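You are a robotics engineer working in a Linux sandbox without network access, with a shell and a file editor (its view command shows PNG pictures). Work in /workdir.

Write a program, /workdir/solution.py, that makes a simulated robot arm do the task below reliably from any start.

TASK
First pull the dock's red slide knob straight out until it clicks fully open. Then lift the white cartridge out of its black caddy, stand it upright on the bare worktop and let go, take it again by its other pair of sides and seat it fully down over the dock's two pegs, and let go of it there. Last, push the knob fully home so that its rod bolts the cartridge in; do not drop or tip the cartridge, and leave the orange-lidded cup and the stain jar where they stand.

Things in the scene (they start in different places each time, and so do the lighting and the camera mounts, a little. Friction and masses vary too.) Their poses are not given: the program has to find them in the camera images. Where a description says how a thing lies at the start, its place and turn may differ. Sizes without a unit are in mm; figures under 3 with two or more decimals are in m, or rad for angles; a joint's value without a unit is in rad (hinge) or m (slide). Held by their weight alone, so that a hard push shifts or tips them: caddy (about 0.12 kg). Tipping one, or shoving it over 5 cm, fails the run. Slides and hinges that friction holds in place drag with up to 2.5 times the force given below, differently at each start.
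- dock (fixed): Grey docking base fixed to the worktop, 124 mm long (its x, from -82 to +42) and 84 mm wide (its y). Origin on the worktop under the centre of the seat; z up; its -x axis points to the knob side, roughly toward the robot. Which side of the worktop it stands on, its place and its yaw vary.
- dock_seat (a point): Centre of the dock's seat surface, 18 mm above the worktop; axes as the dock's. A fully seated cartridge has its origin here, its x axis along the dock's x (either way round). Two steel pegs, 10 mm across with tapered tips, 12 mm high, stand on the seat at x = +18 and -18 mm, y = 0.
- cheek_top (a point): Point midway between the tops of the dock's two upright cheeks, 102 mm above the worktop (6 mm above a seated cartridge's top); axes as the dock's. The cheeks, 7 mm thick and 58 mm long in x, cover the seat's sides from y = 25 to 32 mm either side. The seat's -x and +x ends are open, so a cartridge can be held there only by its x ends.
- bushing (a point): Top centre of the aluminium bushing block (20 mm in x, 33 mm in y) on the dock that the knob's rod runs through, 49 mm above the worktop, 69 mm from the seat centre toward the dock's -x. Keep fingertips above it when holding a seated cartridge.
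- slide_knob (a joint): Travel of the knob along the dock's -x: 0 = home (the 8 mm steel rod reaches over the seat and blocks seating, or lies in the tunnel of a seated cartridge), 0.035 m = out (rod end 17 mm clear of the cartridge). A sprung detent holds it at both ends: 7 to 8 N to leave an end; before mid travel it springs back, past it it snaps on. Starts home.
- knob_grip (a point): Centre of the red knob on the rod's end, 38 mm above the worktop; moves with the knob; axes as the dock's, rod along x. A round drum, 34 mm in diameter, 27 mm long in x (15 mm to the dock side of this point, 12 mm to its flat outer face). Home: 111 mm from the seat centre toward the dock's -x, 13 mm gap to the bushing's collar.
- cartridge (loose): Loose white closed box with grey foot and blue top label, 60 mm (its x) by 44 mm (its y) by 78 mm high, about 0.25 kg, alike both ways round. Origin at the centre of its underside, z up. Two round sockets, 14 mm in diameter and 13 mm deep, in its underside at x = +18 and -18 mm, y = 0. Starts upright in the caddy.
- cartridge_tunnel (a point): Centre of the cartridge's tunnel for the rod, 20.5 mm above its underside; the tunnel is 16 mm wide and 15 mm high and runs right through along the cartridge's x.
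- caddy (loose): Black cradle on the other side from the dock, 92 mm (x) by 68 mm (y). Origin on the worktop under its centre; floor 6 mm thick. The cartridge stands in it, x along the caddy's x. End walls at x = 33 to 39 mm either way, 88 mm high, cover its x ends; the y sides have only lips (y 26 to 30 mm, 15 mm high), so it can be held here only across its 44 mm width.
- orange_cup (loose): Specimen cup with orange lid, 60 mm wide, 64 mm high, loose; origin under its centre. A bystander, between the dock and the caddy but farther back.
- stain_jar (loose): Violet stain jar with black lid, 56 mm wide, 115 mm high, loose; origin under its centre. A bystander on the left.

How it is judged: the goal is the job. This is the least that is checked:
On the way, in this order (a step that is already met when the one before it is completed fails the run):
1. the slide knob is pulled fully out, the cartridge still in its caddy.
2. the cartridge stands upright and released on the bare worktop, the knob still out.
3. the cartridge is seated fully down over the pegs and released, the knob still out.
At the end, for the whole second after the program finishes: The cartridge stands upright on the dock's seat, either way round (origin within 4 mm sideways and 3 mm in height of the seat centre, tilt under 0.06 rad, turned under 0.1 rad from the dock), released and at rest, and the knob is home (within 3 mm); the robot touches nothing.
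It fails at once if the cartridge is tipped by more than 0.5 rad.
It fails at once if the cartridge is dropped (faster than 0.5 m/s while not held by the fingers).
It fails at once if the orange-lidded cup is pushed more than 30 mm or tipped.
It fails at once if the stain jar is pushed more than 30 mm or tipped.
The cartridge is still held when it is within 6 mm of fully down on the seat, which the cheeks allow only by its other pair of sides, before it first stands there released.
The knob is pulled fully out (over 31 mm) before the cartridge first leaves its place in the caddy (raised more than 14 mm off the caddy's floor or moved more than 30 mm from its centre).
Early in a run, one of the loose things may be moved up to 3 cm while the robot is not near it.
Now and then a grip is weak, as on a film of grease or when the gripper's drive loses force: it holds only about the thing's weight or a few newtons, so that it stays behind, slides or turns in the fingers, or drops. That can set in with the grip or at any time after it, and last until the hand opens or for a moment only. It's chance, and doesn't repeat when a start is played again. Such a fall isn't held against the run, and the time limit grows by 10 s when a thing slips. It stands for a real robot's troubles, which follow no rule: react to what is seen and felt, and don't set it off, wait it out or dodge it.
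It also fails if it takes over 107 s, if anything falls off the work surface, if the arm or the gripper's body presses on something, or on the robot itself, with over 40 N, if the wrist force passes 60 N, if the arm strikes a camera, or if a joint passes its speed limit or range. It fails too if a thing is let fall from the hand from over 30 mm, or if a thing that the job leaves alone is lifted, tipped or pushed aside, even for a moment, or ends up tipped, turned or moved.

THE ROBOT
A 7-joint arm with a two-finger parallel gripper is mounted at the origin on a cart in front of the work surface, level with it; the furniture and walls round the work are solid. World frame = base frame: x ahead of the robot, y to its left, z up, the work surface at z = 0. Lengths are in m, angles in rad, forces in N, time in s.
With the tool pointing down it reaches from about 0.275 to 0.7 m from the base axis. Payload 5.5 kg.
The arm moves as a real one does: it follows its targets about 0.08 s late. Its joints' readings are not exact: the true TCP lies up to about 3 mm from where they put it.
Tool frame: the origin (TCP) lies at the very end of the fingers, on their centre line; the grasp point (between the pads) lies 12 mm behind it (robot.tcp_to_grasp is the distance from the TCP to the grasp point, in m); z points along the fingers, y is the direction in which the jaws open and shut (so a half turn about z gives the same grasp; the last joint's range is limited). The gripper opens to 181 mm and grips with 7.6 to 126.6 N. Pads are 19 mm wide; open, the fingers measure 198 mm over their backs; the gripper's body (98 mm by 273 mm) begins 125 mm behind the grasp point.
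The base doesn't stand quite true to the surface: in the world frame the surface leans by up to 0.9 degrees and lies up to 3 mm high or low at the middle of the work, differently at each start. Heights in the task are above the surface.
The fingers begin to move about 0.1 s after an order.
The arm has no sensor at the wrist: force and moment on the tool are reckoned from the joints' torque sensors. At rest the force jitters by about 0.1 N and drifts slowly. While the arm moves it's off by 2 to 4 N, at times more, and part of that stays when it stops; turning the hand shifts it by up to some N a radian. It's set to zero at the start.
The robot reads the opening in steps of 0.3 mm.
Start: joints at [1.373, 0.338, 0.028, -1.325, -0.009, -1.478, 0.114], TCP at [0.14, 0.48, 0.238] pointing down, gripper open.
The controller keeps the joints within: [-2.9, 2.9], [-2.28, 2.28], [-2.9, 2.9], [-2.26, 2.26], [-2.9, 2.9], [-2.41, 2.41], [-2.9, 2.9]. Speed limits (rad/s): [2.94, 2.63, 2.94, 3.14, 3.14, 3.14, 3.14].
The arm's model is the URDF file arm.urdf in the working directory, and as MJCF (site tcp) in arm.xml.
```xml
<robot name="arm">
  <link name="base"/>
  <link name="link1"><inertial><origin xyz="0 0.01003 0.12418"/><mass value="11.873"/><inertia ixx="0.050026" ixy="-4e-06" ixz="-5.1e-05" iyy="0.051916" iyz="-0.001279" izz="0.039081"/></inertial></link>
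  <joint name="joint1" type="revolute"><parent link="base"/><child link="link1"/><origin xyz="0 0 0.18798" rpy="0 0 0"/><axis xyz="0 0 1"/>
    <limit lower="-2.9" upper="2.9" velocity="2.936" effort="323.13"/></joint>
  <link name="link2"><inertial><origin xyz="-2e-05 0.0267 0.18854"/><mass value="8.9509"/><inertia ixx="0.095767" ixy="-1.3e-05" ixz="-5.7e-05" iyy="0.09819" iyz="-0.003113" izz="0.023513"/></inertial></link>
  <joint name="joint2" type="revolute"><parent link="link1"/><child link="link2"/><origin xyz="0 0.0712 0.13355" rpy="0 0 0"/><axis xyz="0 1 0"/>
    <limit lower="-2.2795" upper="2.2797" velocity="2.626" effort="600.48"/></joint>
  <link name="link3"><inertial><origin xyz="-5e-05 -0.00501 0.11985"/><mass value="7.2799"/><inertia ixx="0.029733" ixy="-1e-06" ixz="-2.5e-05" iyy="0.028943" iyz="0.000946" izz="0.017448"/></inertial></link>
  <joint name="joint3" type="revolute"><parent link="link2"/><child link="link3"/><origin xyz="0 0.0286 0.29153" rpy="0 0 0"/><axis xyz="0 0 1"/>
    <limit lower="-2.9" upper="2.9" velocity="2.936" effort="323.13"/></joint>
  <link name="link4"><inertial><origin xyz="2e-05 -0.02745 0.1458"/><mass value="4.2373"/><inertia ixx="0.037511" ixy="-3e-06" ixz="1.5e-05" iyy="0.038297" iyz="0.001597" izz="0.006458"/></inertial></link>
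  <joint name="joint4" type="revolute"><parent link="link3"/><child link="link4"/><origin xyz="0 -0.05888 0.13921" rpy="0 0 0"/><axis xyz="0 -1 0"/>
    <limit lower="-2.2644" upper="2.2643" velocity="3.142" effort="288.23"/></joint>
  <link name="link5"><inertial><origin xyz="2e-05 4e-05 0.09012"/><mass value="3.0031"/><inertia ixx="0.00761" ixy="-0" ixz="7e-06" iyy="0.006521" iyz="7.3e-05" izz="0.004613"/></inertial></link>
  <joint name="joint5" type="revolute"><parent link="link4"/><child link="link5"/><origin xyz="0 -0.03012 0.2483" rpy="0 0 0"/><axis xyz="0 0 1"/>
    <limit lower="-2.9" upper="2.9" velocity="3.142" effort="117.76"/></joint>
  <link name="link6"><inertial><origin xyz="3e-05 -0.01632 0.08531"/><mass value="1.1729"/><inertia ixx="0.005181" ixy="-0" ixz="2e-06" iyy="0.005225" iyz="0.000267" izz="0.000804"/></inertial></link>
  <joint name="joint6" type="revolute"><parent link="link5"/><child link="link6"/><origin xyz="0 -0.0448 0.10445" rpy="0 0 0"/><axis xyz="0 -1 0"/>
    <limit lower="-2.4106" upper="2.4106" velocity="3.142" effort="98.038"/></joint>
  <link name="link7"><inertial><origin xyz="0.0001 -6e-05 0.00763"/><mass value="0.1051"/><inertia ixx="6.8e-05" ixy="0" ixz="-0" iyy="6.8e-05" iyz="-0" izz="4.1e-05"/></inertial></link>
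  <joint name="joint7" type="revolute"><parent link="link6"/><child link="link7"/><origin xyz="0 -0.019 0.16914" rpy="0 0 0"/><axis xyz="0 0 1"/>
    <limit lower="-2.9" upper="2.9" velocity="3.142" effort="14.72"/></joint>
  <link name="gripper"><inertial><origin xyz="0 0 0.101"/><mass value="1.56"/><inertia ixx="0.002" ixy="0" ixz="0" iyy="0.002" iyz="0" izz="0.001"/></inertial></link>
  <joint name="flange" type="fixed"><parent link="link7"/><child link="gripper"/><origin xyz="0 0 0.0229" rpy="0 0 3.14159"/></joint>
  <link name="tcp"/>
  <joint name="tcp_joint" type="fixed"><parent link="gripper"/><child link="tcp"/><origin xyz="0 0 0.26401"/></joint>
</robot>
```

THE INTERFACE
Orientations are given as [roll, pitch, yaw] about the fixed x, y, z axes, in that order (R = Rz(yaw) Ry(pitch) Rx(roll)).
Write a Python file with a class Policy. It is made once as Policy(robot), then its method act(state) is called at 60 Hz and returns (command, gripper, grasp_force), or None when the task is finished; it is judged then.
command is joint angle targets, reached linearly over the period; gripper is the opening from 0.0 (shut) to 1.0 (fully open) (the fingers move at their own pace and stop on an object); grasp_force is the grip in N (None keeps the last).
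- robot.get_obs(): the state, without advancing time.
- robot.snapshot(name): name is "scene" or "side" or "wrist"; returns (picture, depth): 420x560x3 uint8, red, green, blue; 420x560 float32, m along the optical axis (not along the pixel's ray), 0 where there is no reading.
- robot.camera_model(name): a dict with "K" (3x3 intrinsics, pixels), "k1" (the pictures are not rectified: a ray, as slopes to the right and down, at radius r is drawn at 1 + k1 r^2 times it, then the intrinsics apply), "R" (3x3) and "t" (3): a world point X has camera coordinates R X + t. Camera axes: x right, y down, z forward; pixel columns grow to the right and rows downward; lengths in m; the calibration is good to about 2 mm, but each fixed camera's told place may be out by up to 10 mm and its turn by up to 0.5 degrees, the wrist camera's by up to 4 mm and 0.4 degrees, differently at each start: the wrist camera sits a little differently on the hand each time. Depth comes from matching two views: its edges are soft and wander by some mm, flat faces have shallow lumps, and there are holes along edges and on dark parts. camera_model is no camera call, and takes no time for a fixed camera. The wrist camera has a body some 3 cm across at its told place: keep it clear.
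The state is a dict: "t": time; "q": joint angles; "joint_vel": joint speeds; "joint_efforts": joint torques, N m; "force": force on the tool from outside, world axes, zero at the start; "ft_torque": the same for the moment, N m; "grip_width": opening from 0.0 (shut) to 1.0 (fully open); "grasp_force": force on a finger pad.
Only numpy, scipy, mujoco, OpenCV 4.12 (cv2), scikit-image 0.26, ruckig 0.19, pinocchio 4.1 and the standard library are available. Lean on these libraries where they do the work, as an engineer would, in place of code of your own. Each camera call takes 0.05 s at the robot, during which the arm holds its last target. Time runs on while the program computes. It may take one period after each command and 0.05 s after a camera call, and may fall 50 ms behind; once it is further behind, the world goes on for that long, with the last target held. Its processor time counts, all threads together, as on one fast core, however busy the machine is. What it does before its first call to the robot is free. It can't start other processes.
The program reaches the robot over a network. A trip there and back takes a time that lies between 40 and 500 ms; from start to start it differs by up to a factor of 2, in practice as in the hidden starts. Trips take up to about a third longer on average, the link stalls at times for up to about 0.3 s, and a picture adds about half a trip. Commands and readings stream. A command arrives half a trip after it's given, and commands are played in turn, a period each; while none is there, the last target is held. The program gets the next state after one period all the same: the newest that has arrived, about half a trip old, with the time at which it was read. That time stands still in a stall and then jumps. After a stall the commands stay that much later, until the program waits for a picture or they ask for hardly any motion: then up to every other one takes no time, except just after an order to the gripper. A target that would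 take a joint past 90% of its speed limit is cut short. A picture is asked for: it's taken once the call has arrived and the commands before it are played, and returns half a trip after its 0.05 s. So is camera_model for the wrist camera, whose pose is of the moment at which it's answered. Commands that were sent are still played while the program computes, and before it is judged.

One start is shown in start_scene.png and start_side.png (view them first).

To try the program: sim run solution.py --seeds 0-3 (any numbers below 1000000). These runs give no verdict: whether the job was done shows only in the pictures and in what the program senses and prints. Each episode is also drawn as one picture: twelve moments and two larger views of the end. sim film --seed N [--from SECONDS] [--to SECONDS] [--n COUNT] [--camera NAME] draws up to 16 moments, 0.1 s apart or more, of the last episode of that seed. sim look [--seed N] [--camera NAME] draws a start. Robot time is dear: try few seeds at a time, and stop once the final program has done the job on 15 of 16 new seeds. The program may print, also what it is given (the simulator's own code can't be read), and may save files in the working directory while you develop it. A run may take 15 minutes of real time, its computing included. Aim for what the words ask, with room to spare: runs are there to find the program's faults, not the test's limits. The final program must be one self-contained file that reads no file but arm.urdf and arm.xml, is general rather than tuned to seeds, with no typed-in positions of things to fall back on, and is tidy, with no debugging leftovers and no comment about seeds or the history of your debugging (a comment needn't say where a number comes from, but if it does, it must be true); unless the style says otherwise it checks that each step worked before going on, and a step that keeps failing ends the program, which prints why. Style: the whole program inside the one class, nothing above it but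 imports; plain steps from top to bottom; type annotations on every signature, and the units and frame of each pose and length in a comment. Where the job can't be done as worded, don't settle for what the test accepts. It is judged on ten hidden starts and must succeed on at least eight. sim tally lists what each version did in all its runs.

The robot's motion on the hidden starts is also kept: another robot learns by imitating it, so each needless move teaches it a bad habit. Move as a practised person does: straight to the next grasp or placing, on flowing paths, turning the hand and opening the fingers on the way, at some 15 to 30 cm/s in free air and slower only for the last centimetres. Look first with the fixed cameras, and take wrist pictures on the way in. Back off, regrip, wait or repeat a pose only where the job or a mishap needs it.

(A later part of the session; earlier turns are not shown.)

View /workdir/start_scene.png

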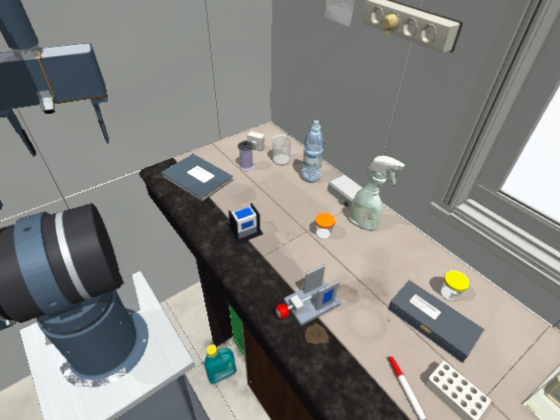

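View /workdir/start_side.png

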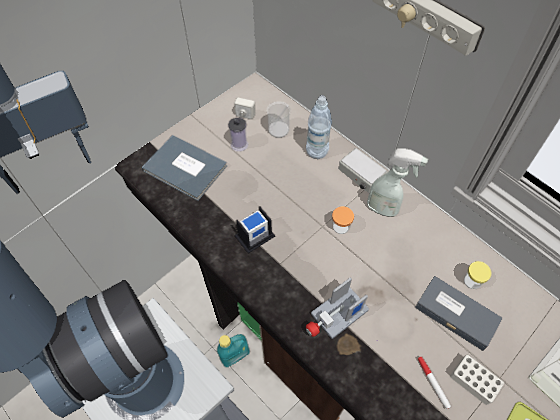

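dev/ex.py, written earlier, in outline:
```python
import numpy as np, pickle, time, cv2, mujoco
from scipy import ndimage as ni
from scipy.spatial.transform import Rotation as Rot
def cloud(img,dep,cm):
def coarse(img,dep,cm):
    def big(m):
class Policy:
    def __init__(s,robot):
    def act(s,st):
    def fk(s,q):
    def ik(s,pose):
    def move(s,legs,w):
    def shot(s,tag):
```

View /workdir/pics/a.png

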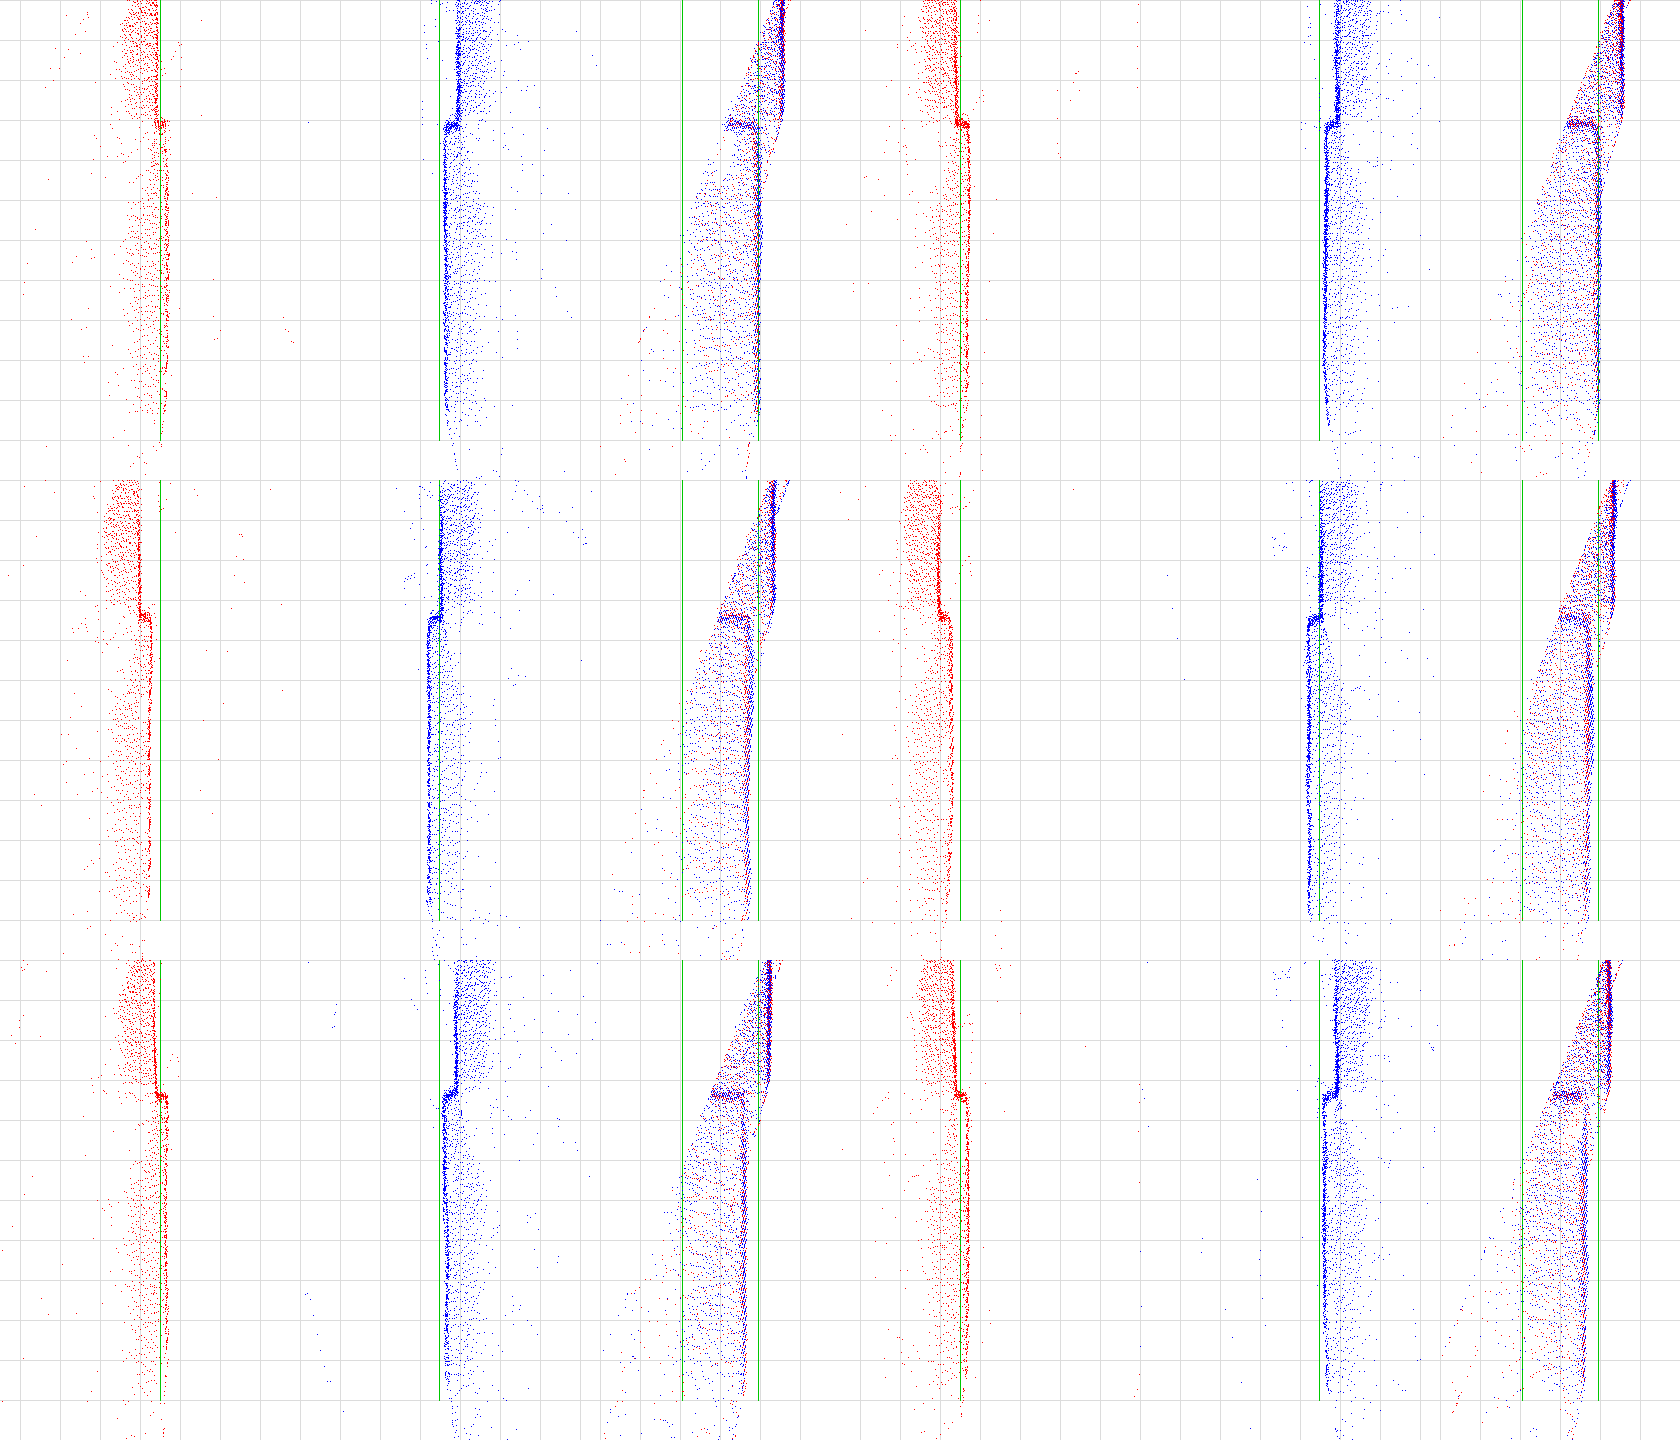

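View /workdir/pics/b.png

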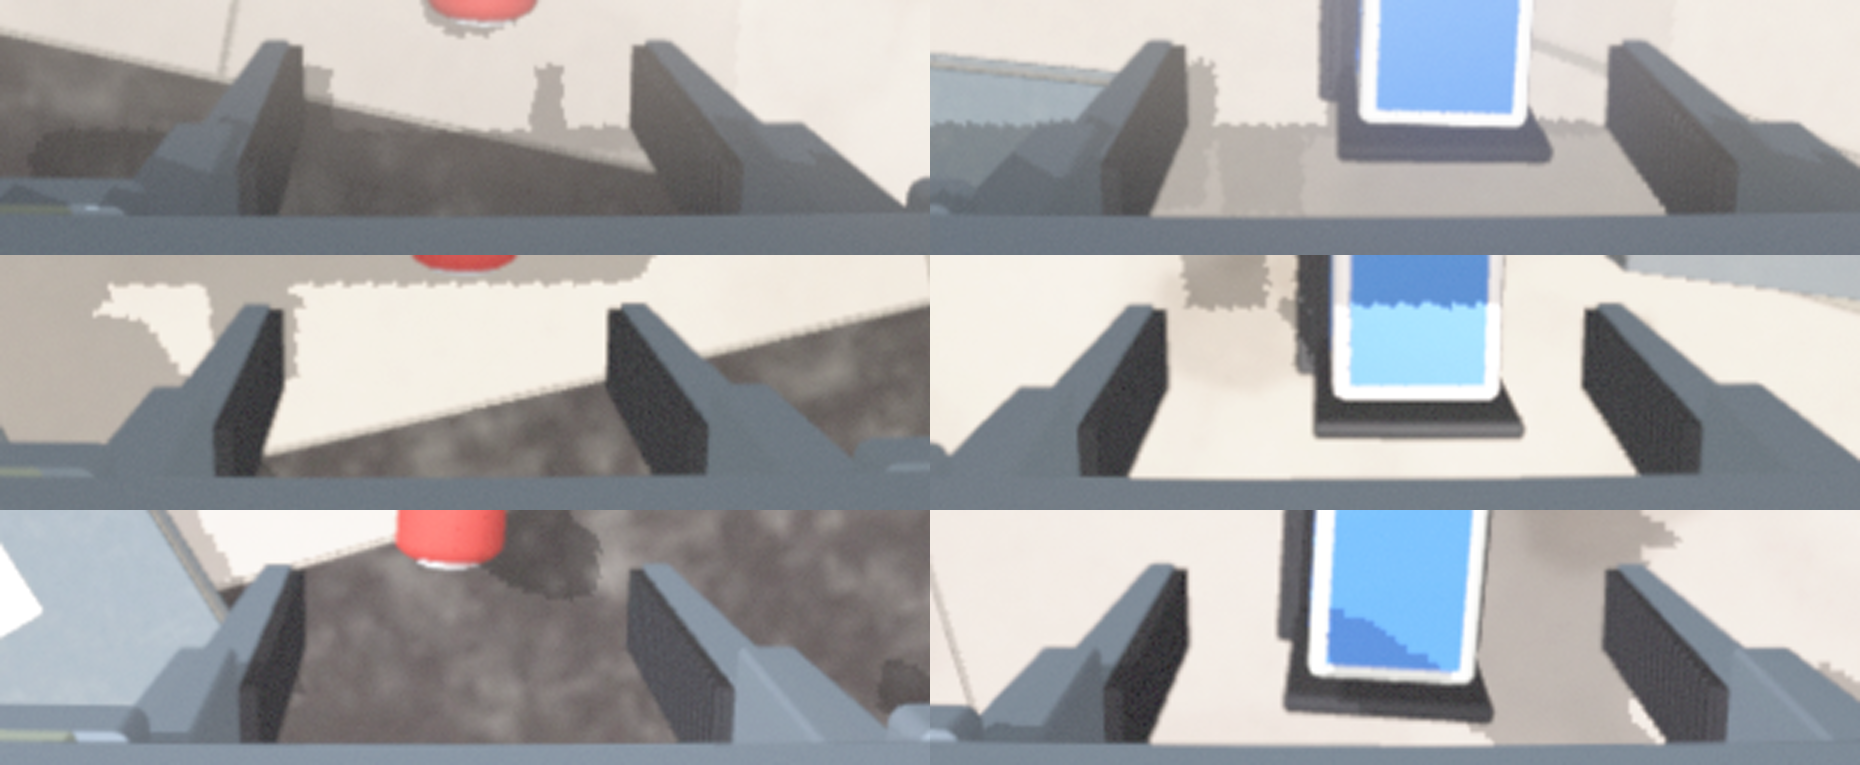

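```bash
cd /workdir; cat > dev/v12.py <<'E'
import sys; sys.path.insert(0,'dev')
from ex import *
pol=Policy(None); rows=[]
for s in (9,10):
    d=pickle.load(open(f'data/e{s}.pkl','rb')); r=[]
    tag,(img,dep),cm,ob,q=d['pics'][0]
    p,R=pol.fk(ob['q']); P=(cloud(img,dep,cm)-p)@R*1e3; w=ob['grip_width']*181
    print(dep[285:420:10,280], P[285:420:10,280].round(1))
    Q=P[(dep>0)&(P[...,2]<10)]
    for a in (1,0):
        im=np.full((780,900 if a else 500,3),255,np.uint8); cx=im.shape[1]//2
        for g in range(-150,151,10): cv2.line(im,(cx+g*3,0),(cx+g*3,780),(220,)*3)
        for g in range(-250,11,10): cv2.line(im,(0,750+g*3),(900,750+g*3),(220,)*3)
        for pt in Q: cv2.circle(im,(int(cx+pt[a]*3),int(750+pt[2]*3)),0,(255,0,0) if pt[1]>0 else (0,0,255))
        r.append(im)
    rows.append(np.hstack(r))
cv2.imwrite('pics/a.png',np.vstack(rows))
E
python dev/v12.py
```

View /workdir/pics/a.png

```text
[0.         0.08785757 0.08117478 0.07726717 0.07200055 0.06909683
 0.06629415 0.0634566  0.06047579 0.05758325 0.05487547 0.05171928
 0.05046026 0.        ] [[  66.6   -9.9 -243.9]
 [  31.7   -9.2 -161.1]
 [  32.3   -9.3 -167.8]
 [  32.    -9.3 -171.9]
 [  32.5   -9.3 -177.1]
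 [  32.    -9.3 -180.2]
 [  31.7   -9.4 -183.1]
 [  31.5   -9.4 -186. ]
 [  31.6   -9.4 -189. ]
 [  31.7   -9.4 -191.9]
 [  31.9   -9.4 -194.7]
 [  32.5   -9.5 -197.8]
 [  31.9   -9.5 -199.1]
 [  66.6   -9.9 -243.9]]
[0.40570176 0.09259278 0.0874631  0.08264447 0.07878025 0.07285498
 0.06950566 0.06511634 0.06316931 0.0593336  0.0578843  0.05507753
 0.05331074 0.        ] [[ -84.3   -7.   140.4]
 [  29.8   -9.2 -156.7]
 [  29.6   -9.2 -161.9]
 [  29.5   -9.3 -166.8]
 [  29.2   -9.3 -170.8]
 [  30.2   -9.3 -176.7]
 [  30.    -9.3 -180.1]
 [  30.6   -9.4 -184.5]
 [  30.    -9.4 -186.6]
 [  30.7   -9.4 -190.4]
 [  30.    -9.4 -192. ]
 [  30.3   -9.4 -194.8]
 [  30.    -9.4 -196.6]
 [  66.6   -9.9 -243.9]]
```

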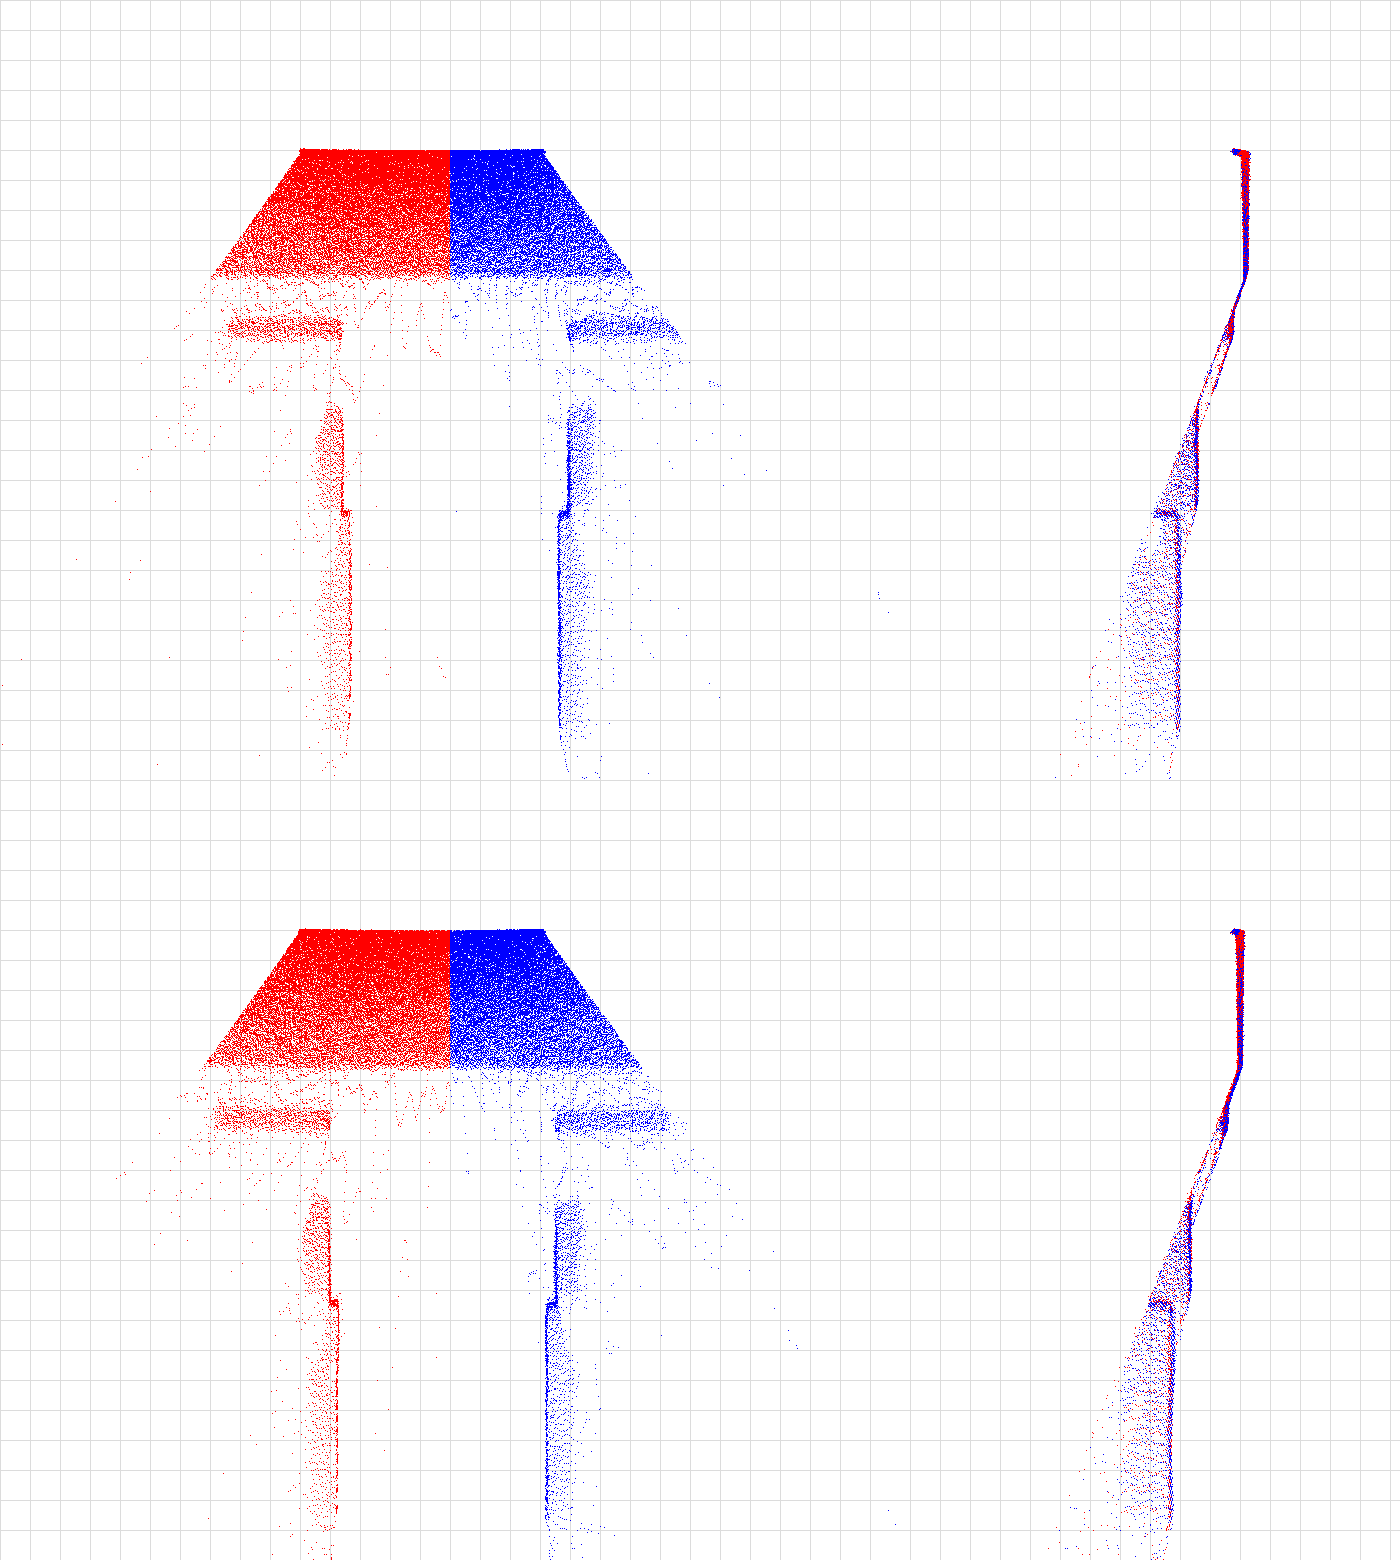

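```bash
cd /workdir; cat > dev/v13.py <<'E'
import sys; sys.path.insert(0,'dev')
from ex import *
np.set_printoptions(precision=3,suppress=True,linewidth=200)
for s in range(14):
    d=pickle.load(open(f'data/s{s}.pkl','rb')); (img,dep),cm=d['side']
    c,kn,dy,ca,cy=coarse(img,dep,cm); P=cloud(img,dep,cm); h=P[...,2]-P[...,:2]@c[:2]-c[2]
    g=cv2.morphologyEx(dep,cv2.MORPH_GRADIENT,np.ones((3,3)))
    m=(dep>0)&(g<.04)&(P[...,0]>.6)&(P[...,0]<.9)&(abs(P[...,1])<.45)&(h>.19)&(h<.4); p=np.c_[P[m][:,:2],h[m]]
    dk=kn+.111*np.array([np.cos(dy),np.sin(dy)]); out=[]
    for o,a in ((dk,dy),(ca,cy+np.pi/2)):
        u=(p[:,:2]-o)@[np.cos(a),np.sin(a)]; v=(p[:,:2]-o)@[-np.sin(a),np.cos(a)]
        dist=np.hypot(np.maximum(abs(u)-.137,0),np.maximum(abs(v)-.033,0)); out.append([dist[p[:,2]>z].min() if (p[:,2]>z).any() else 1 for z in (.19,.21,.225)])
    L=p[p[:,1]>.08]; R=p[p[:,1]<.08]
    print(s,dk,np.array(out).ravel(),'bottle',L[L[:,2]>.215].mean(0),L[:,2].max().round(3),'spray',R.min(0),R.max(0))
E
python dev/v13.py
```

```text
0 [ 0.592 -0.261] [0.1   0.1   0.1   0.147 0.15  0.157] bottle [0.803 0.184 0.223] 0.231 spray [ 0.777 -0.281  0.19 ] [ 0.9   -0.076  0.4  ]
1 [0.569 0.089] [0.115 0.115 0.115 0.17  0.17  0.17 ] bottle [0.869 0.263 0.267] 0.398 spray [ 0.761 -0.274  0.19 ] [0.9  0.05 0.4 ]
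2 [0.666 0.185] [0.008 0.008 0.011 0.023 0.023 0.023] bottle [0.805 0.198 0.224] 0.233 spray [ 0.781 -0.267  0.19 ] [ 0.9   -0.062  0.399]
3 [ 0.62  -0.236] [0.07  0.07  0.07  0.112 0.114 0.12 ] bottle [0.801 0.187 0.224] 0.232 spray [ 0.775 -0.279  0.19 ] [ 0.9   -0.074  0.4  ]
4 [0.627 0.229] [0.021 0.027 0.028 0.097 0.097 0.097] bottle [0.796 0.193 0.224] 0.235 spray [ 0.77  -0.275  0.19 ] [ 0.9   -0.066  0.4  ]
5 [ 0.498 -0.248] [0.184 0.184 0.184 0.183 0.186 0.194] bottle [0.795 0.189 0.223] 0.233 spray [ 0.768 -0.279  0.19 ] [ 0.9  -0.07  0.4 ]
6 [0.667 0.193] [0.    0.    0.    0.034 0.034 0.034] bottle [0.803 0.192 0.224] 0.234 spray [ 0.78  -0.271  0.19 ] [ 0.9   -0.068  0.4  ]
7 [ 0.493 -0.214] [0.174 0.174 0.174 0.221 0.221 0.221] bottle [0.893 0.299 0.3  ] 0.399 spray [ 0.764 -0.273  0.19 ] [0.9   0.074 0.4  ]
8 [0.558 0.253] [0.11  0.114 0.12  0.129 0.129 0.129] bottle [0.797 0.175 0.223] 0.232 spray [ 0.769 -0.288  0.19 ] [ 0.9   -0.085  0.4  ]
9 [ 0.615 -0.043] [0.019 0.019 0.019 0.071 0.078 0.082] bottle [0.824 0.239 0.232] 0.398 spray [ 0.764 -0.262  0.19 ] [0.9   0.069 0.4  ]
10 [0.627 0.141] [0.053 0.053 0.059 0.181 0.181 0.181] bottle [0.797 0.202 0.224] 0.236 spray [ 0.769 -0.264  0.19 ] [ 0.9   -0.057  0.4  ]
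11 [0.573 0.198] [0.074 0.078 0.083 0.14  0.14  0.14 ] bottle [0.802 0.196 0.223] 0.233 spray [ 0.774 -0.267  0.19 ] [ 0.9   -0.064  0.4  ]
12 [ 0.506 -0.302] [0.225 0.225 0.225 0.204 0.206 0.212] bottle [0.896 0.264 0.314] 0.4 spray [ 0.76  -0.264  0.19 ] [0.9  0.08 0.4 ]
13 [ 0.566 -0.1  ] [0.06  0.063 0.063 0.146 0.149 0.156] bottle [0.794 0.186 0.223] 0.231 spray [ 0.766 -0.278  0.19 ] [ 0.9   -0.026  0.4  ]
```

```bash
cd /workdir; cat > solution.py <<'E'
from collections.abc import Callable, Generator
from types import SimpleNamespace
from typing import Any

import cv2
import mujoco
import numpy as np
from scipy import ndimage
from scipy.optimize import least_squares
from scipy.spatial import cKDTree
from scipy.spatial.transform import Rotation


class Policy:
    """Unbolts the dock, regrips the cartridge on the worktop, seats it and bolts it in.

    Lengths are in m, angles in rad, forces in N and times in s. A pose is a 4x4 matrix, in the
    world frame unless its comment names another. A hand pose is the pose of the TCP.
    """

    Command = tuple[np.ndarray, float, float]  # joint targets [rad], opening 0..1, grip [N]
    Steps = Generator[Command, None, None]  # yields one command per period
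    Leg = tuple[np.ndarray, float]  # hand pose [world] to pass, speed on the way there [m/s]

    class Mishap(Exception):
        """A step did not work; the message says why."""

    # Dock [m, dock frame]
    SEAT_Z = 0.018
    PEG_TOP_Z = 0.030
    CHEEK_TOP_Z = 0.102
    KNOB_X = -0.111  # centre of the knob when home
    KNOB_FACE_X = -0.123  # its outer face when home
    KNOB_Z = 0.038
    KNOB_WIDTH = 0.034
    KNOB_TRAVEL = 0.035

    # Cartridge [m, cartridge frame]
    LENGTH, WIDTH, HEIGHT = 0.060, 0.044, 0.078
    LABEL = (0.050, 0.034)  # the blue top label, as measured in wrist pictures
    CADDY_FLOOR_Z = 0.006  # above the worktop

    # Hand [m, tool frame]; the faces are as measured in wrist pictures
    FULL_OPENING = 0.181
    BODY_HALF = (0.049, 0.137)  # half sizes in x and y
    BODY_Z = -0.137
    BODY_FACE_X = 0.0320
    KNUCKLE_FACE_X = 0.0153
    FINGER_FACE_X = 0.0092
    PAD_TOP_Z = -0.0775
    FINGER_BACK = 0.0100  # from a pad to the finger's back, where it meets the knob

    # Joint servos, as identified from joint torques
    FRICTION_LAG = np.array([3.3, 3.7, 0.0, 5.4, 4.0, 3.4, 0.0]) * 1e-3  # friction / gain [rad]
    DAMPING_TIME = np.array([0.08, 0.07, 0.05, 0.05, 0.03, 0.03, 0.03])  # [s]
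    INTEGRAL_TIME = 0.24  # [s]
    INTEGRAL_SPEED = 0.3  # they integrate only below this joint speed [rad/s]

    # Way of working
    PERIOD = 1 / 60  # [s]
    FAST, NEAR, SLOW = 0.28, 0.15, 0.035  # free air, close to things, last centimetres [m/s]
    TURN_SPEED = 1.6  # [rad/s]
    TRAVEL_Z = 0.135  # fingertips above the worktop, clear of the dock, caddy and jar [m]
    GRIP_DEPTH = 0.030  # fingertips below the cartridge's top [m]
    PLAY = 0.018  # opening beyond a thing's width when the fingers pass it [m]
    KNOB_GRIP, CARTRIDGE_GRIP = 25.0, 15.0  # light enough to slide before anything jams [N]
    TRIES = 4

    def __init__(self, robot: Any) -> None:
        self.robot = robot
        self.model = mujoco.MjModel.from_xml_path("arm.xml")
        self.data = mujoco.MjData(self.model)
        self.state: dict[str, Any] = {}
        self.steps = self.job()

    def act(self, state: dict[str, Any]) -> Command | None:
        self.state = state
        return next(self.steps, None)

    # ------------------------------------------------------------------ the job

    def job(self) -> Steps:
        """Does the steps in order, each until it has worked or has failed too often."""
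        self.start()
        for step in (self.survey, self.pull_knob, self.stand_cartridge, self.seat_cartridge, self.push_knob):
            for attempt in range(1, self.TRIES + 1):
                try:
                    yield from step()
                    break
                except self.Mishap as mishap:
                    print(f"{step.__name__}, try {attempt}: {mishap}")
            else:
                print(f"Stopped: {step.__name__} failed {self.TRIES} times.")
                return
        print("Done: the cartridge is seated and the knob is home.")

    def start(self) -> None:
        """Takes over the arm as it stands and asks where the wrist camera sits on the hand."""
        self.joints = self.state["q"].copy()  # planned joint angles [rad]
        self.hand = self.forward(self.joints)  # planned hand pose [world]
        self.opening = self.FULL_OPENING  # ordered opening [m]
        self.grip = self.KNOB_GRIP  # ordered grip [N]
        self.nudge = np.zeros(7)  # friction feed-forward on the joint targets [rad]
        self.wound = np.zeros(7)  # part of the friction that the servos' integrators carry [rad]
        self.wrist = self.robot.camera_model("wrist")
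        self.mount = np.linalg.inv(self.hand) @ self.camera_pose(self.wrist)  # camera [tool frame]
        self.calibrated = False
        self.cameras = ["side", "scene"]

    # PERCEPTION

    # ------------------------------------------------------------------ seeing

    def picture(self, name: str) -> SimpleNamespace:
        """Takes a picture and turns it into coloured points above the worktop."""
        colour, depth = self.robot.snapshot(name)
        self.state = self.robot.get_obs()
        lens = self.wrist if name == "wrist" else self.robot.camera_model(name)
        local = self.rays(lens, depth.shape) * depth[..., None]  # [m, camera frame]
        hand = self.forward(self.state["q"])  # [world]
        if name == "wrist" and not self.calibrated:
            self.calibrate(local[depth > 0])
        camera = hand @ self.mount if name == "wrist" else self.camera_pose(lens)  # [world]
        points = self.apply(camera, local)  # [m, world]
        worktop = self.fit_worktop(points[::3, ::3][depth[::3, ::3] > 0])
        heights = np.where(depth > 0, (points - worktop[:3, 3]) @ worktop[:3, 2], np.nan)  # above it [m]
        return SimpleNamespace(colour=colour, depth=depth, lens=lens, camera=camera, hand=hand,
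                               points=points, worktop=worktop, heights=heights)

    def rays(self, lens: dict[str, Any], shape: tuple[int, int]) -> np.ndarray:
        """Each pixel's ray [camera frame], scaled to unit depth."""
        if "rays" not in lens:
            slopes = cv2.initInverseRectificationMap(lens["K"], np.array([lens["k1"], 0.0, 0.0, 0.0]), None,
                                                     np.eye(3), shape[::-1], cv2.CV_32FC1)
            lens["rays"] = np.dstack([*slopes, np.ones(shape)])
        return lens["rays"]

    def project(self, view: SimpleNamespace, points: np.ndarray) -> np.ndarray:
        """Pixel column, pixel row and depth [m] of points [m, world]."""
        local = self.apply(np.linalg.inv(view.camera), points)
        pixels, _ = cv2.projectPoints(local, np.zeros(3), np.zeros(3), view.lens["K"],
                                      np.array([view.lens["k1"], 0.0, 0.0, 0.0]))
        return np.c_[pixels[:, 0], local[:, 2]]

    def calibrate(self, local: np.ndarray) -> None:
        """Corrects the wrist camera's mount from the flat faces of the hand in its points [m, camera frame]."""
        half = self.state["grip_width"] * self.FULL_OPENING / 2  # [m]
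        points = self.apply(self.mount, local)  # [m, tool frame]
        points = points[(points[:, 2] < 0.0) & (np.abs(points[:, 1]) < half + 0.03)]
        on_body = (points[:, 2] > -0.19) & (points[:, 2] < -0.168)
        body, fingers = points[on_body][::40], points[points[:, 2] > -0.12]
        if len(body) < 50 or len(fingers) < 500:
            raise self.Mishap("the wrist camera does not see the hand")
        points = np.vstack([body, fingers])

        shift = np.array([self.BODY_FACE_X - np.median(body[:, 0]), 0.0, 0.0])  # [m, tool frame]
        x, y, z = (points + shift).T
        pads = (np.abs(x) < 0.006) & (z > -0.068) & (z < -0.012)
        shift[1] = -(np.median(y[pads & (y > 0)]) + np.median(y[pads & (y < 0)])) / 2

        def correction(error: np.ndarray) -> np.ndarray:
            """The correction [tool frame] for a shift [m] and a turn about the camera [rad]."""
            fix = np.eye(4)
            fix[:3, :3] = Rotation.from_rotvec(error[3:]).as_matrix()
            fix[:3, 3] = error[:3] + self.mount[:3, 3] - fix[:3, :3] @ self.mount[:3, 3]
            return fix

        error = np.r_[shift, np.zeros(3)]
        for _ in range(3):
            x, y, z = self.apply(correction(error), points).T
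            out = np.abs(y) - half  # outward from the nearer pad [m]
            along_pad = (z > -0.068) & (z < -0.012)
            faces = (  # which points, along which tool axis, where they belong [m]
                (z < -0.15, 0, self.BODY_FACE_X),
                ((z > -0.108) & (z < -0.086) & (out > 0.006) & (out < 0.011), 0, self.KNUCKLE_FACE_X),
                (along_pad & (out > 0.003) & (out < 0.007), 0, self.FINGER_FACE_X),
                (along_pad & (np.abs(x) < 0.006) & (np.abs(out) < 0.002), 1, np.sign(y) * half),
                ((np.abs(z - self.PAD_TOP_Z) < 0.007) & (x < 0.008) & (out > 0.001) & (out < 0.0023), 2, self.PAD_TOP_Z),
            )

            def misfit(trial: np.ndarray) -> np.ndarray:
                """Distances from the faces [m], and a weak pull toward the told turn."""
                moved = self.apply(correction(trial), points)
                return np.concatenate([(moved[:, axis] - at)[on] for on, axis, at in faces] + [trial[3:] * 0.3])

            error = least_squares(misfit, error, loss="soft_l1", f_scale=0.0005, x_scale=0.001).x
        if np.linalg.norm(error[:3]) > 0.009:
            raise self.Mishap("the hand in the wrist picture does not match its model")
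        self.mount = correction(error) @ self.mount
        self.calibrated = True

    def fit_worktop(self, points: np.ndarray) -> np.ndarray:
        """A pose [world] whose xy plane is the worktop among points [m, world]."""
        points = points[(np.abs(points[:, 2]) < 0.025) & (np.linalg.norm(points[:, :2], axis=1) < 0.85)]
        if len(points) < 300:
            raise self.Mishap("the worktop is not in view")
        terms = np.c_[points[:, :2], np.ones(len(points))]
        plane = np.array([0.0, 0.0, np.median(points[:, 2])])
        for band in (0.008, 0.005, 0.003, 0.003, 0.002):  # [m]
            flat = np.abs(terms @ plane - points[:, 2]) < band
            plane = np.linalg.lstsq(terms[flat], points[flat, 2], rcond=None)[0]
        return self.frame(np.array([0.0, 0.0, plane[2]]), np.array([-plane[0], -plane[1], 1.0]), 0.0)

    def fit_edges(self, view: SimpleNamespace, pose: np.ndarray, edges: list[np.ndarray]) -> np.ndarray:
        """Shifts and turns a pose [world] in its xy plane until its edges lie on the picture's.

        Each edge is a row of points [m, in the frame of the pose].
        """
        model = np.vstack(edges)
        ahead = model + np.vstack([np.gradient(edge, axis=0) for edge in edges])
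        red, green, blue = np.log(view.colour + 12.0).transpose(2, 0, 1)
        channels = (blue - red, 0.15 * green)  # tint counts most, for shadows leave it alone
        nearest = cv2.erode(np.where(view.depth > 0, view.depth, 9).astype(np.float32), np.ones((7, 7), np.uint8))
        for reach in (5.0, 2.5, 1.5):  # [pixels]
            seen = self.project(view, self.apply(pose, model))
            along = self.project(view, self.apply(pose, ahead))[:, :2] - seen[:, :2]
            across = along[:, ::-1] * [1, -1] / np.linalg.norm(along, axis=1, keepdims=True)
            offsets = np.arange(-reach - 1.0, reach + 1.01, 0.25)
            probes = seen[:, None, :2] + offsets[:, None] * across[:, None]
            slopes = [ndimage.gaussian_filter1d(ndimage.map_coordinates(c, probes.T[::-1], order=1), 2, 0, order=1)
                      for c in channels]
            strength = np.hypot(*slopes)[4:-4]
            peak = strength.argmax(axis=0)
            hidden = ndimage.map_coordinates(nearest, seen.T[1::-1], order=0) < seen[:, 2] - 0.012
            found = ~hidden & (peak > 0) & (peak < len(strength) - 1) & (strength.max(axis=0) > 0.004)
            if found.sum() < 0.25 * len(model):
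                raise self.Mishap("too little of the outline is in view")
            targets = seen[:, :2] + offsets[4:-4][peak, None] * across

            def misfit(move: np.ndarray) -> np.ndarray:
                """Distances from the picture's edges [pixels] after a move [m, m, rad]."""
                trial = self.project(view, self.apply(pose @ self.offset(move[0], move[1], yaw=move[2]), model[found]))
                return np.sum((trial[:, :2] - targets[found]) * across[found], axis=1)

            move = least_squares(misfit, np.zeros(3), loss="cauchy", f_scale=reach / 4, x_scale=[1e-3, 1e-3, 1e-2]).x
            pose = pose @ self.offset(move[0], move[1], yaw=move[2])
        return pose

    def outline(self, x_from: float, x_to: float, half_y: float, z: float) -> list[np.ndarray]:
        """Points along the four sides of a level rectangle, without its corners [m, in its owner's frame]."""
        corners = np.array([[x_from, -half_y, z], [x_to, -half_y, z], [x_to, half_y, z], [x_from, half_y, z]])
        return [np.linspace(a, b, int(np.linalg.norm(b - a) / 0.0015))[3:-3]
                for a, b in zip(corners, np.roll(corners, -1, axis=0))]

    def blobs(self, view: SimpleNamespace, mask: np.ndarray) -> list[np.ndarray]:
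        """The points [m, world] of each patch of a mask that lies within the arm's reach, largest first."""
        labels, _ = ndimage.label(mask & (np.linalg.norm(view.points[..., :2], axis=2) < 0.8))
        sizes = np.bincount(labels.ravel())[1:]
        return [view.points[labels == i + 1] for i in np.argsort(-sizes)[:6] if sizes[i] >= 25]

    def find_knob(self, view: SimpleNamespace) -> np.ndarray:
        """Points on the upper half of the red knob [m, world]."""
        hue, saturation, _ = cv2.split(cv2.cvtColor(view.colour, cv2.COLOR_RGB2HSV))
        red = ((hue < 7) | (hue > 170)) & (saturation > 80)
        for points in self.blobs(view, red & (view.heights > 0.033) & (view.heights < 0.061)):
            if np.ptp(points[:, :2], axis=0).max() < 0.055:
                return points
        raise self.Mishap("the knob is not in view")

    def find_dock(self, view: SimpleNamespace) -> np.ndarray:
        """The dock's rough pose [world], from its knob at home and the direction in which its cheeks stand."""
        knob = self.find_knob(view).mean(axis=0)  # [m, world]
        high = view.points[(view.heights > 0.07) & (view.heights < 0.11)][:, :2] - knob[:2]
        high = high[np.linalg.norm(high, axis=1) < 0.16]
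        yaws = np.arange(-1.3, 1.3, 0.01)
        x = high @ [np.cos(yaws), np.sin(yaws)] + self.KNOB_X  # [m, dock frame] for each yaw
        y = high @ [-np.sin(yaws), np.cos(yaws)]
        fit = np.exp(-((np.abs(y) - 0.0285) / 0.006) ** 2) * (np.abs(x) < 0.035)
        score = np.sqrt((fit * (y > 0)).sum(axis=0) * (fit * (y < 0)).sum(axis=0))
        if score.max() < 10:
            raise self.Mishap("the dock's cheeks are not in view")
        return self.standing(view.worktop, knob, yaws[score.argmax()]) @ self.offset(-self.KNOB_X)

    def refine_dock(self, view: SimpleNamespace, dock: np.ndarray) -> np.ndarray:
        """The dock's pose [world] from the outlines of its base and bushing, given a rough one."""
        dock = self.standing(view.worktop, dock[:3, 3], self.yaw(dock))
        return self.fit_edges(view, dock, self.outline(-0.082, 0.042, 0.042, 0.0165)
                              + self.outline(-0.079, -0.059, 0.0165, 0.049))

    def knob_travel(self, view: SimpleNamespace) -> float:
        """How far the knob is out [m]."""
        x = self.apply(np.linalg.inv(self.dock), self.find_knob(view))[:, 0]  # [m, dock frame]
        return float(self.KNOB_X - np.median(x))

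    def find_cartridge(self, view: SimpleNamespace, sharp: bool = True) -> np.ndarray:
        """The cartridge's pose [world] from its top label; a sharp picture also gives its height and tilt."""
        hue, saturation, _ = cv2.split(cv2.cvtColor(view.colour, cv2.COLOR_RGB2HSV))
        blue = (hue > 92) & (hue < 120) & (saturation > 75)
        top = view.heights > 0.068 if sharp else np.abs(view.heights - self.HEIGHT - self.CADDY_FLOOR_Z) < 0.008
        labels = []
        for points in self.blobs(view, blue & top):
            centre, sides, angle = cv2.minAreaRect(points[:, :2].astype(np.float32))
            yaw = np.radians(angle + 90 * (sides[0] < sides[1]))
            labels.append((np.abs(np.sort(sides)[::-1] - self.LABEL).max(), points, centre, yaw))
        if not labels or min(label[0] for label in labels) > 0.013:
            raise self.Mishap("no upright cartridge is in view")
        _, points, centre, yaw = min(labels, key=lambda label: label[0])
        if not sharp:
            return self.standing(view.worktop, np.r_[centre, 0.0], yaw) @ self.offset(z=self.CADDY_FLOOR_Z)

        middle = np.r_[centre, np.median(points[:, 2])]  # [m, world]
        normal = np.linalg.eigh(np.cov(points.T))[1][:, 0]
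        normal *= np.sign(normal[2])
        if normal @ view.worktop[:3, 2] > np.cos(0.06):  # the depth's lumps hide smaller tilts
            normal = view.worktop[:3, 2]
        label = self.fit_edges(view, self.frame(middle, normal, yaw),
                               self.outline(-self.LABEL[0] / 2, self.LABEL[0] / 2, self.LABEL[1] / 2, 0.0))
        return label @ self.offset(z=-self.HEIGHT)

    # ------------------------------------------------------------------ geometry

    def forward(self, joints: np.ndarray) -> np.ndarray:
        """The hand pose [world] at joint angles [rad]."""
        self.data.qpos[:] = joints
        mujoco.mj_kinematics(self.model, self.data)
        pose = np.eye(4)
        pose[:3, :3], pose[:3, 3] = self.data.site("tcp").xmat.reshape(3, 3), self.data.site("tcp").xpos
        return pose

    @staticmethod
    def camera_pose(lens: dict[str, Any]) -> np.ndarray:
        """A camera's told pose [world]."""
        pose = np.eye(4)
        pose[:3, :3], pose[:3, 3] = lens["R"].T, -lens["R"].T @ lens["t"]
        return pose

    @staticmethod
    def offset(x: float = 0.0, y: float = 0.0, z: float = 0.0,
               roll: float = 0.0, pitch: float = 0.0, yaw: float = 0.0) -> np.ndarray:
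        """A pose from a place [m] and angles [rad], in whichever frame it is multiplied onto."""
        pose = np.eye(4)
        pose[:3, :3], pose[:3, 3] = Rotation.from_euler("xyz", [roll, pitch, yaw]).as_matrix(), (x, y, z)
        return pose

    @staticmethod
    def frame(origin: np.ndarray, up: np.ndarray, yaw: float) -> np.ndarray:
        """The pose [world] at an origin [m, world] with its z along up and its x heading at a yaw [rad]."""
        z = up / np.linalg.norm(up)
        x = np.cross([-np.sin(yaw), np.cos(yaw), 0.0], z)
        x /= np.linalg.norm(x)
        return np.vstack([np.c_[x, np.cross(z, x), z, origin], [0.0, 0.0, 0.0, 1.0]])

    def standing(self, surface: np.ndarray, point: np.ndarray, yaw: float) -> np.ndarray:
        """The upright pose [world] on a surface's xy plane, under a point [m, world], at a yaw [rad]."""
        up = surface[:3, 2]
        return self.frame(point - up * ((point - surface[:3, 3]) @ up), up, yaw)

    @staticmethod
    def yaw(pose: np.ndarray) -> float:
        """Heading of a pose's x axis [rad, world]."""
        return float(np.arctan2(pose[1, 0], pose[0, 0]))

    @staticmethod
    def apply(pose: np.ndarray, points: np.ndarray) -> np.ndarray:
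        """Points [m] given in a pose's own frame, in the frame in which the pose is given."""
        return points @ pose[:3, :3].T + pose[:3, 3]
E
cat > dev/off.py <<'E'
import sys,pickle,time; sys.path.insert(0,'.')
import numpy as np, cv2
from solution import Policy
np.set_printoptions(precision=2,suppress=True,linewidth=200)
class Fake:
    def snapshot(s,n): return s.im
    def get_obs(s): return s.ob
    def camera_model(s,n): return dict(s.cm)
def vec(T): return np.r_[T[:3,3]*1e3,np.degrees([T[0,2],T[1,2],Policy.yaw(T)])]
E
cat > dev/t1.py <<'E'
from off import *
for s in range(14):
    d=pickle.load(open(f'data/s{s}.pkl','rb')); r=Fake(); p=Policy(r); r.ob=d['obs']
    for n in ('side','scene'):
        r.im,r.cm=d[n]; t=time.process_time(); v=p.picture(n); print(s,vec(p.find_dock(v))[[0,1,5]],vec(p.find_cartridge(v,False))[[0,1,5]],round(time.process_time()-t,2),end=' ')
    print()
for s in (9,10,11):
    d=pickle.load(open(f'data/e{s}.pkl','rb')); r=Fake(); p=Policy(r)
    for tag,r.im,r.cm,r.ob,q in d['pics']:
        p.state=r.ob; p.start(); m0=p.mount; t=time.process_time(); v=p.picture('wrist'); t1=time.process_time()-t
        fix=p.mount@np.linalg.inv(m0); from scipy.spatial.transform import Rotation as R
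        print(s,tag,'fix',fix[:3,3]*1e3,np.degrees(R.from_matrix(fix[:3,:3]).as_rotvec()),end=' ')
        if tag[0]=='c':
            c=p.find_cartridge(v); print(vec(c),'h',(np.linalg.inv(v.worktop)@c)[2,3]*1e3)
            hsv=cv2.cvtColor(v.colour,cv2.COLOR_RGB2HSV); pts=p.blobs(v,(hsv[...,0]>92)&(hsv[...,0]<120)&(hsv[...,1]>75)&(abs(v.heights-.084)<.005))[0]; L=p.apply(np.linalg.inv(c),pts); print(np.percentile(L,[.5,99.5],axis=0).ravel()*1e3)
        else:
            g=p.find_dock(v); p.dock=dk=p.refine_dock(v,g); print(vec(g)[[0,1,5]],vec(dk),round(p.knob_travel(v)*1e3,1),round(t1,2),round(time.process_time()-t,2))
E
PYTHONPATH=dev OMP_NUM_THREADS=1 python dev/t1.py
```

```text
Traceback (most recent call last):
  File "/workdir/dev/t1.py", line 1, in <module>
    from off import *
  File "/workdir/dev/off.py", line 2, in <module>
    import numpy as np, cv2
ModuleNotFoundError: No module named 'cv2'
```

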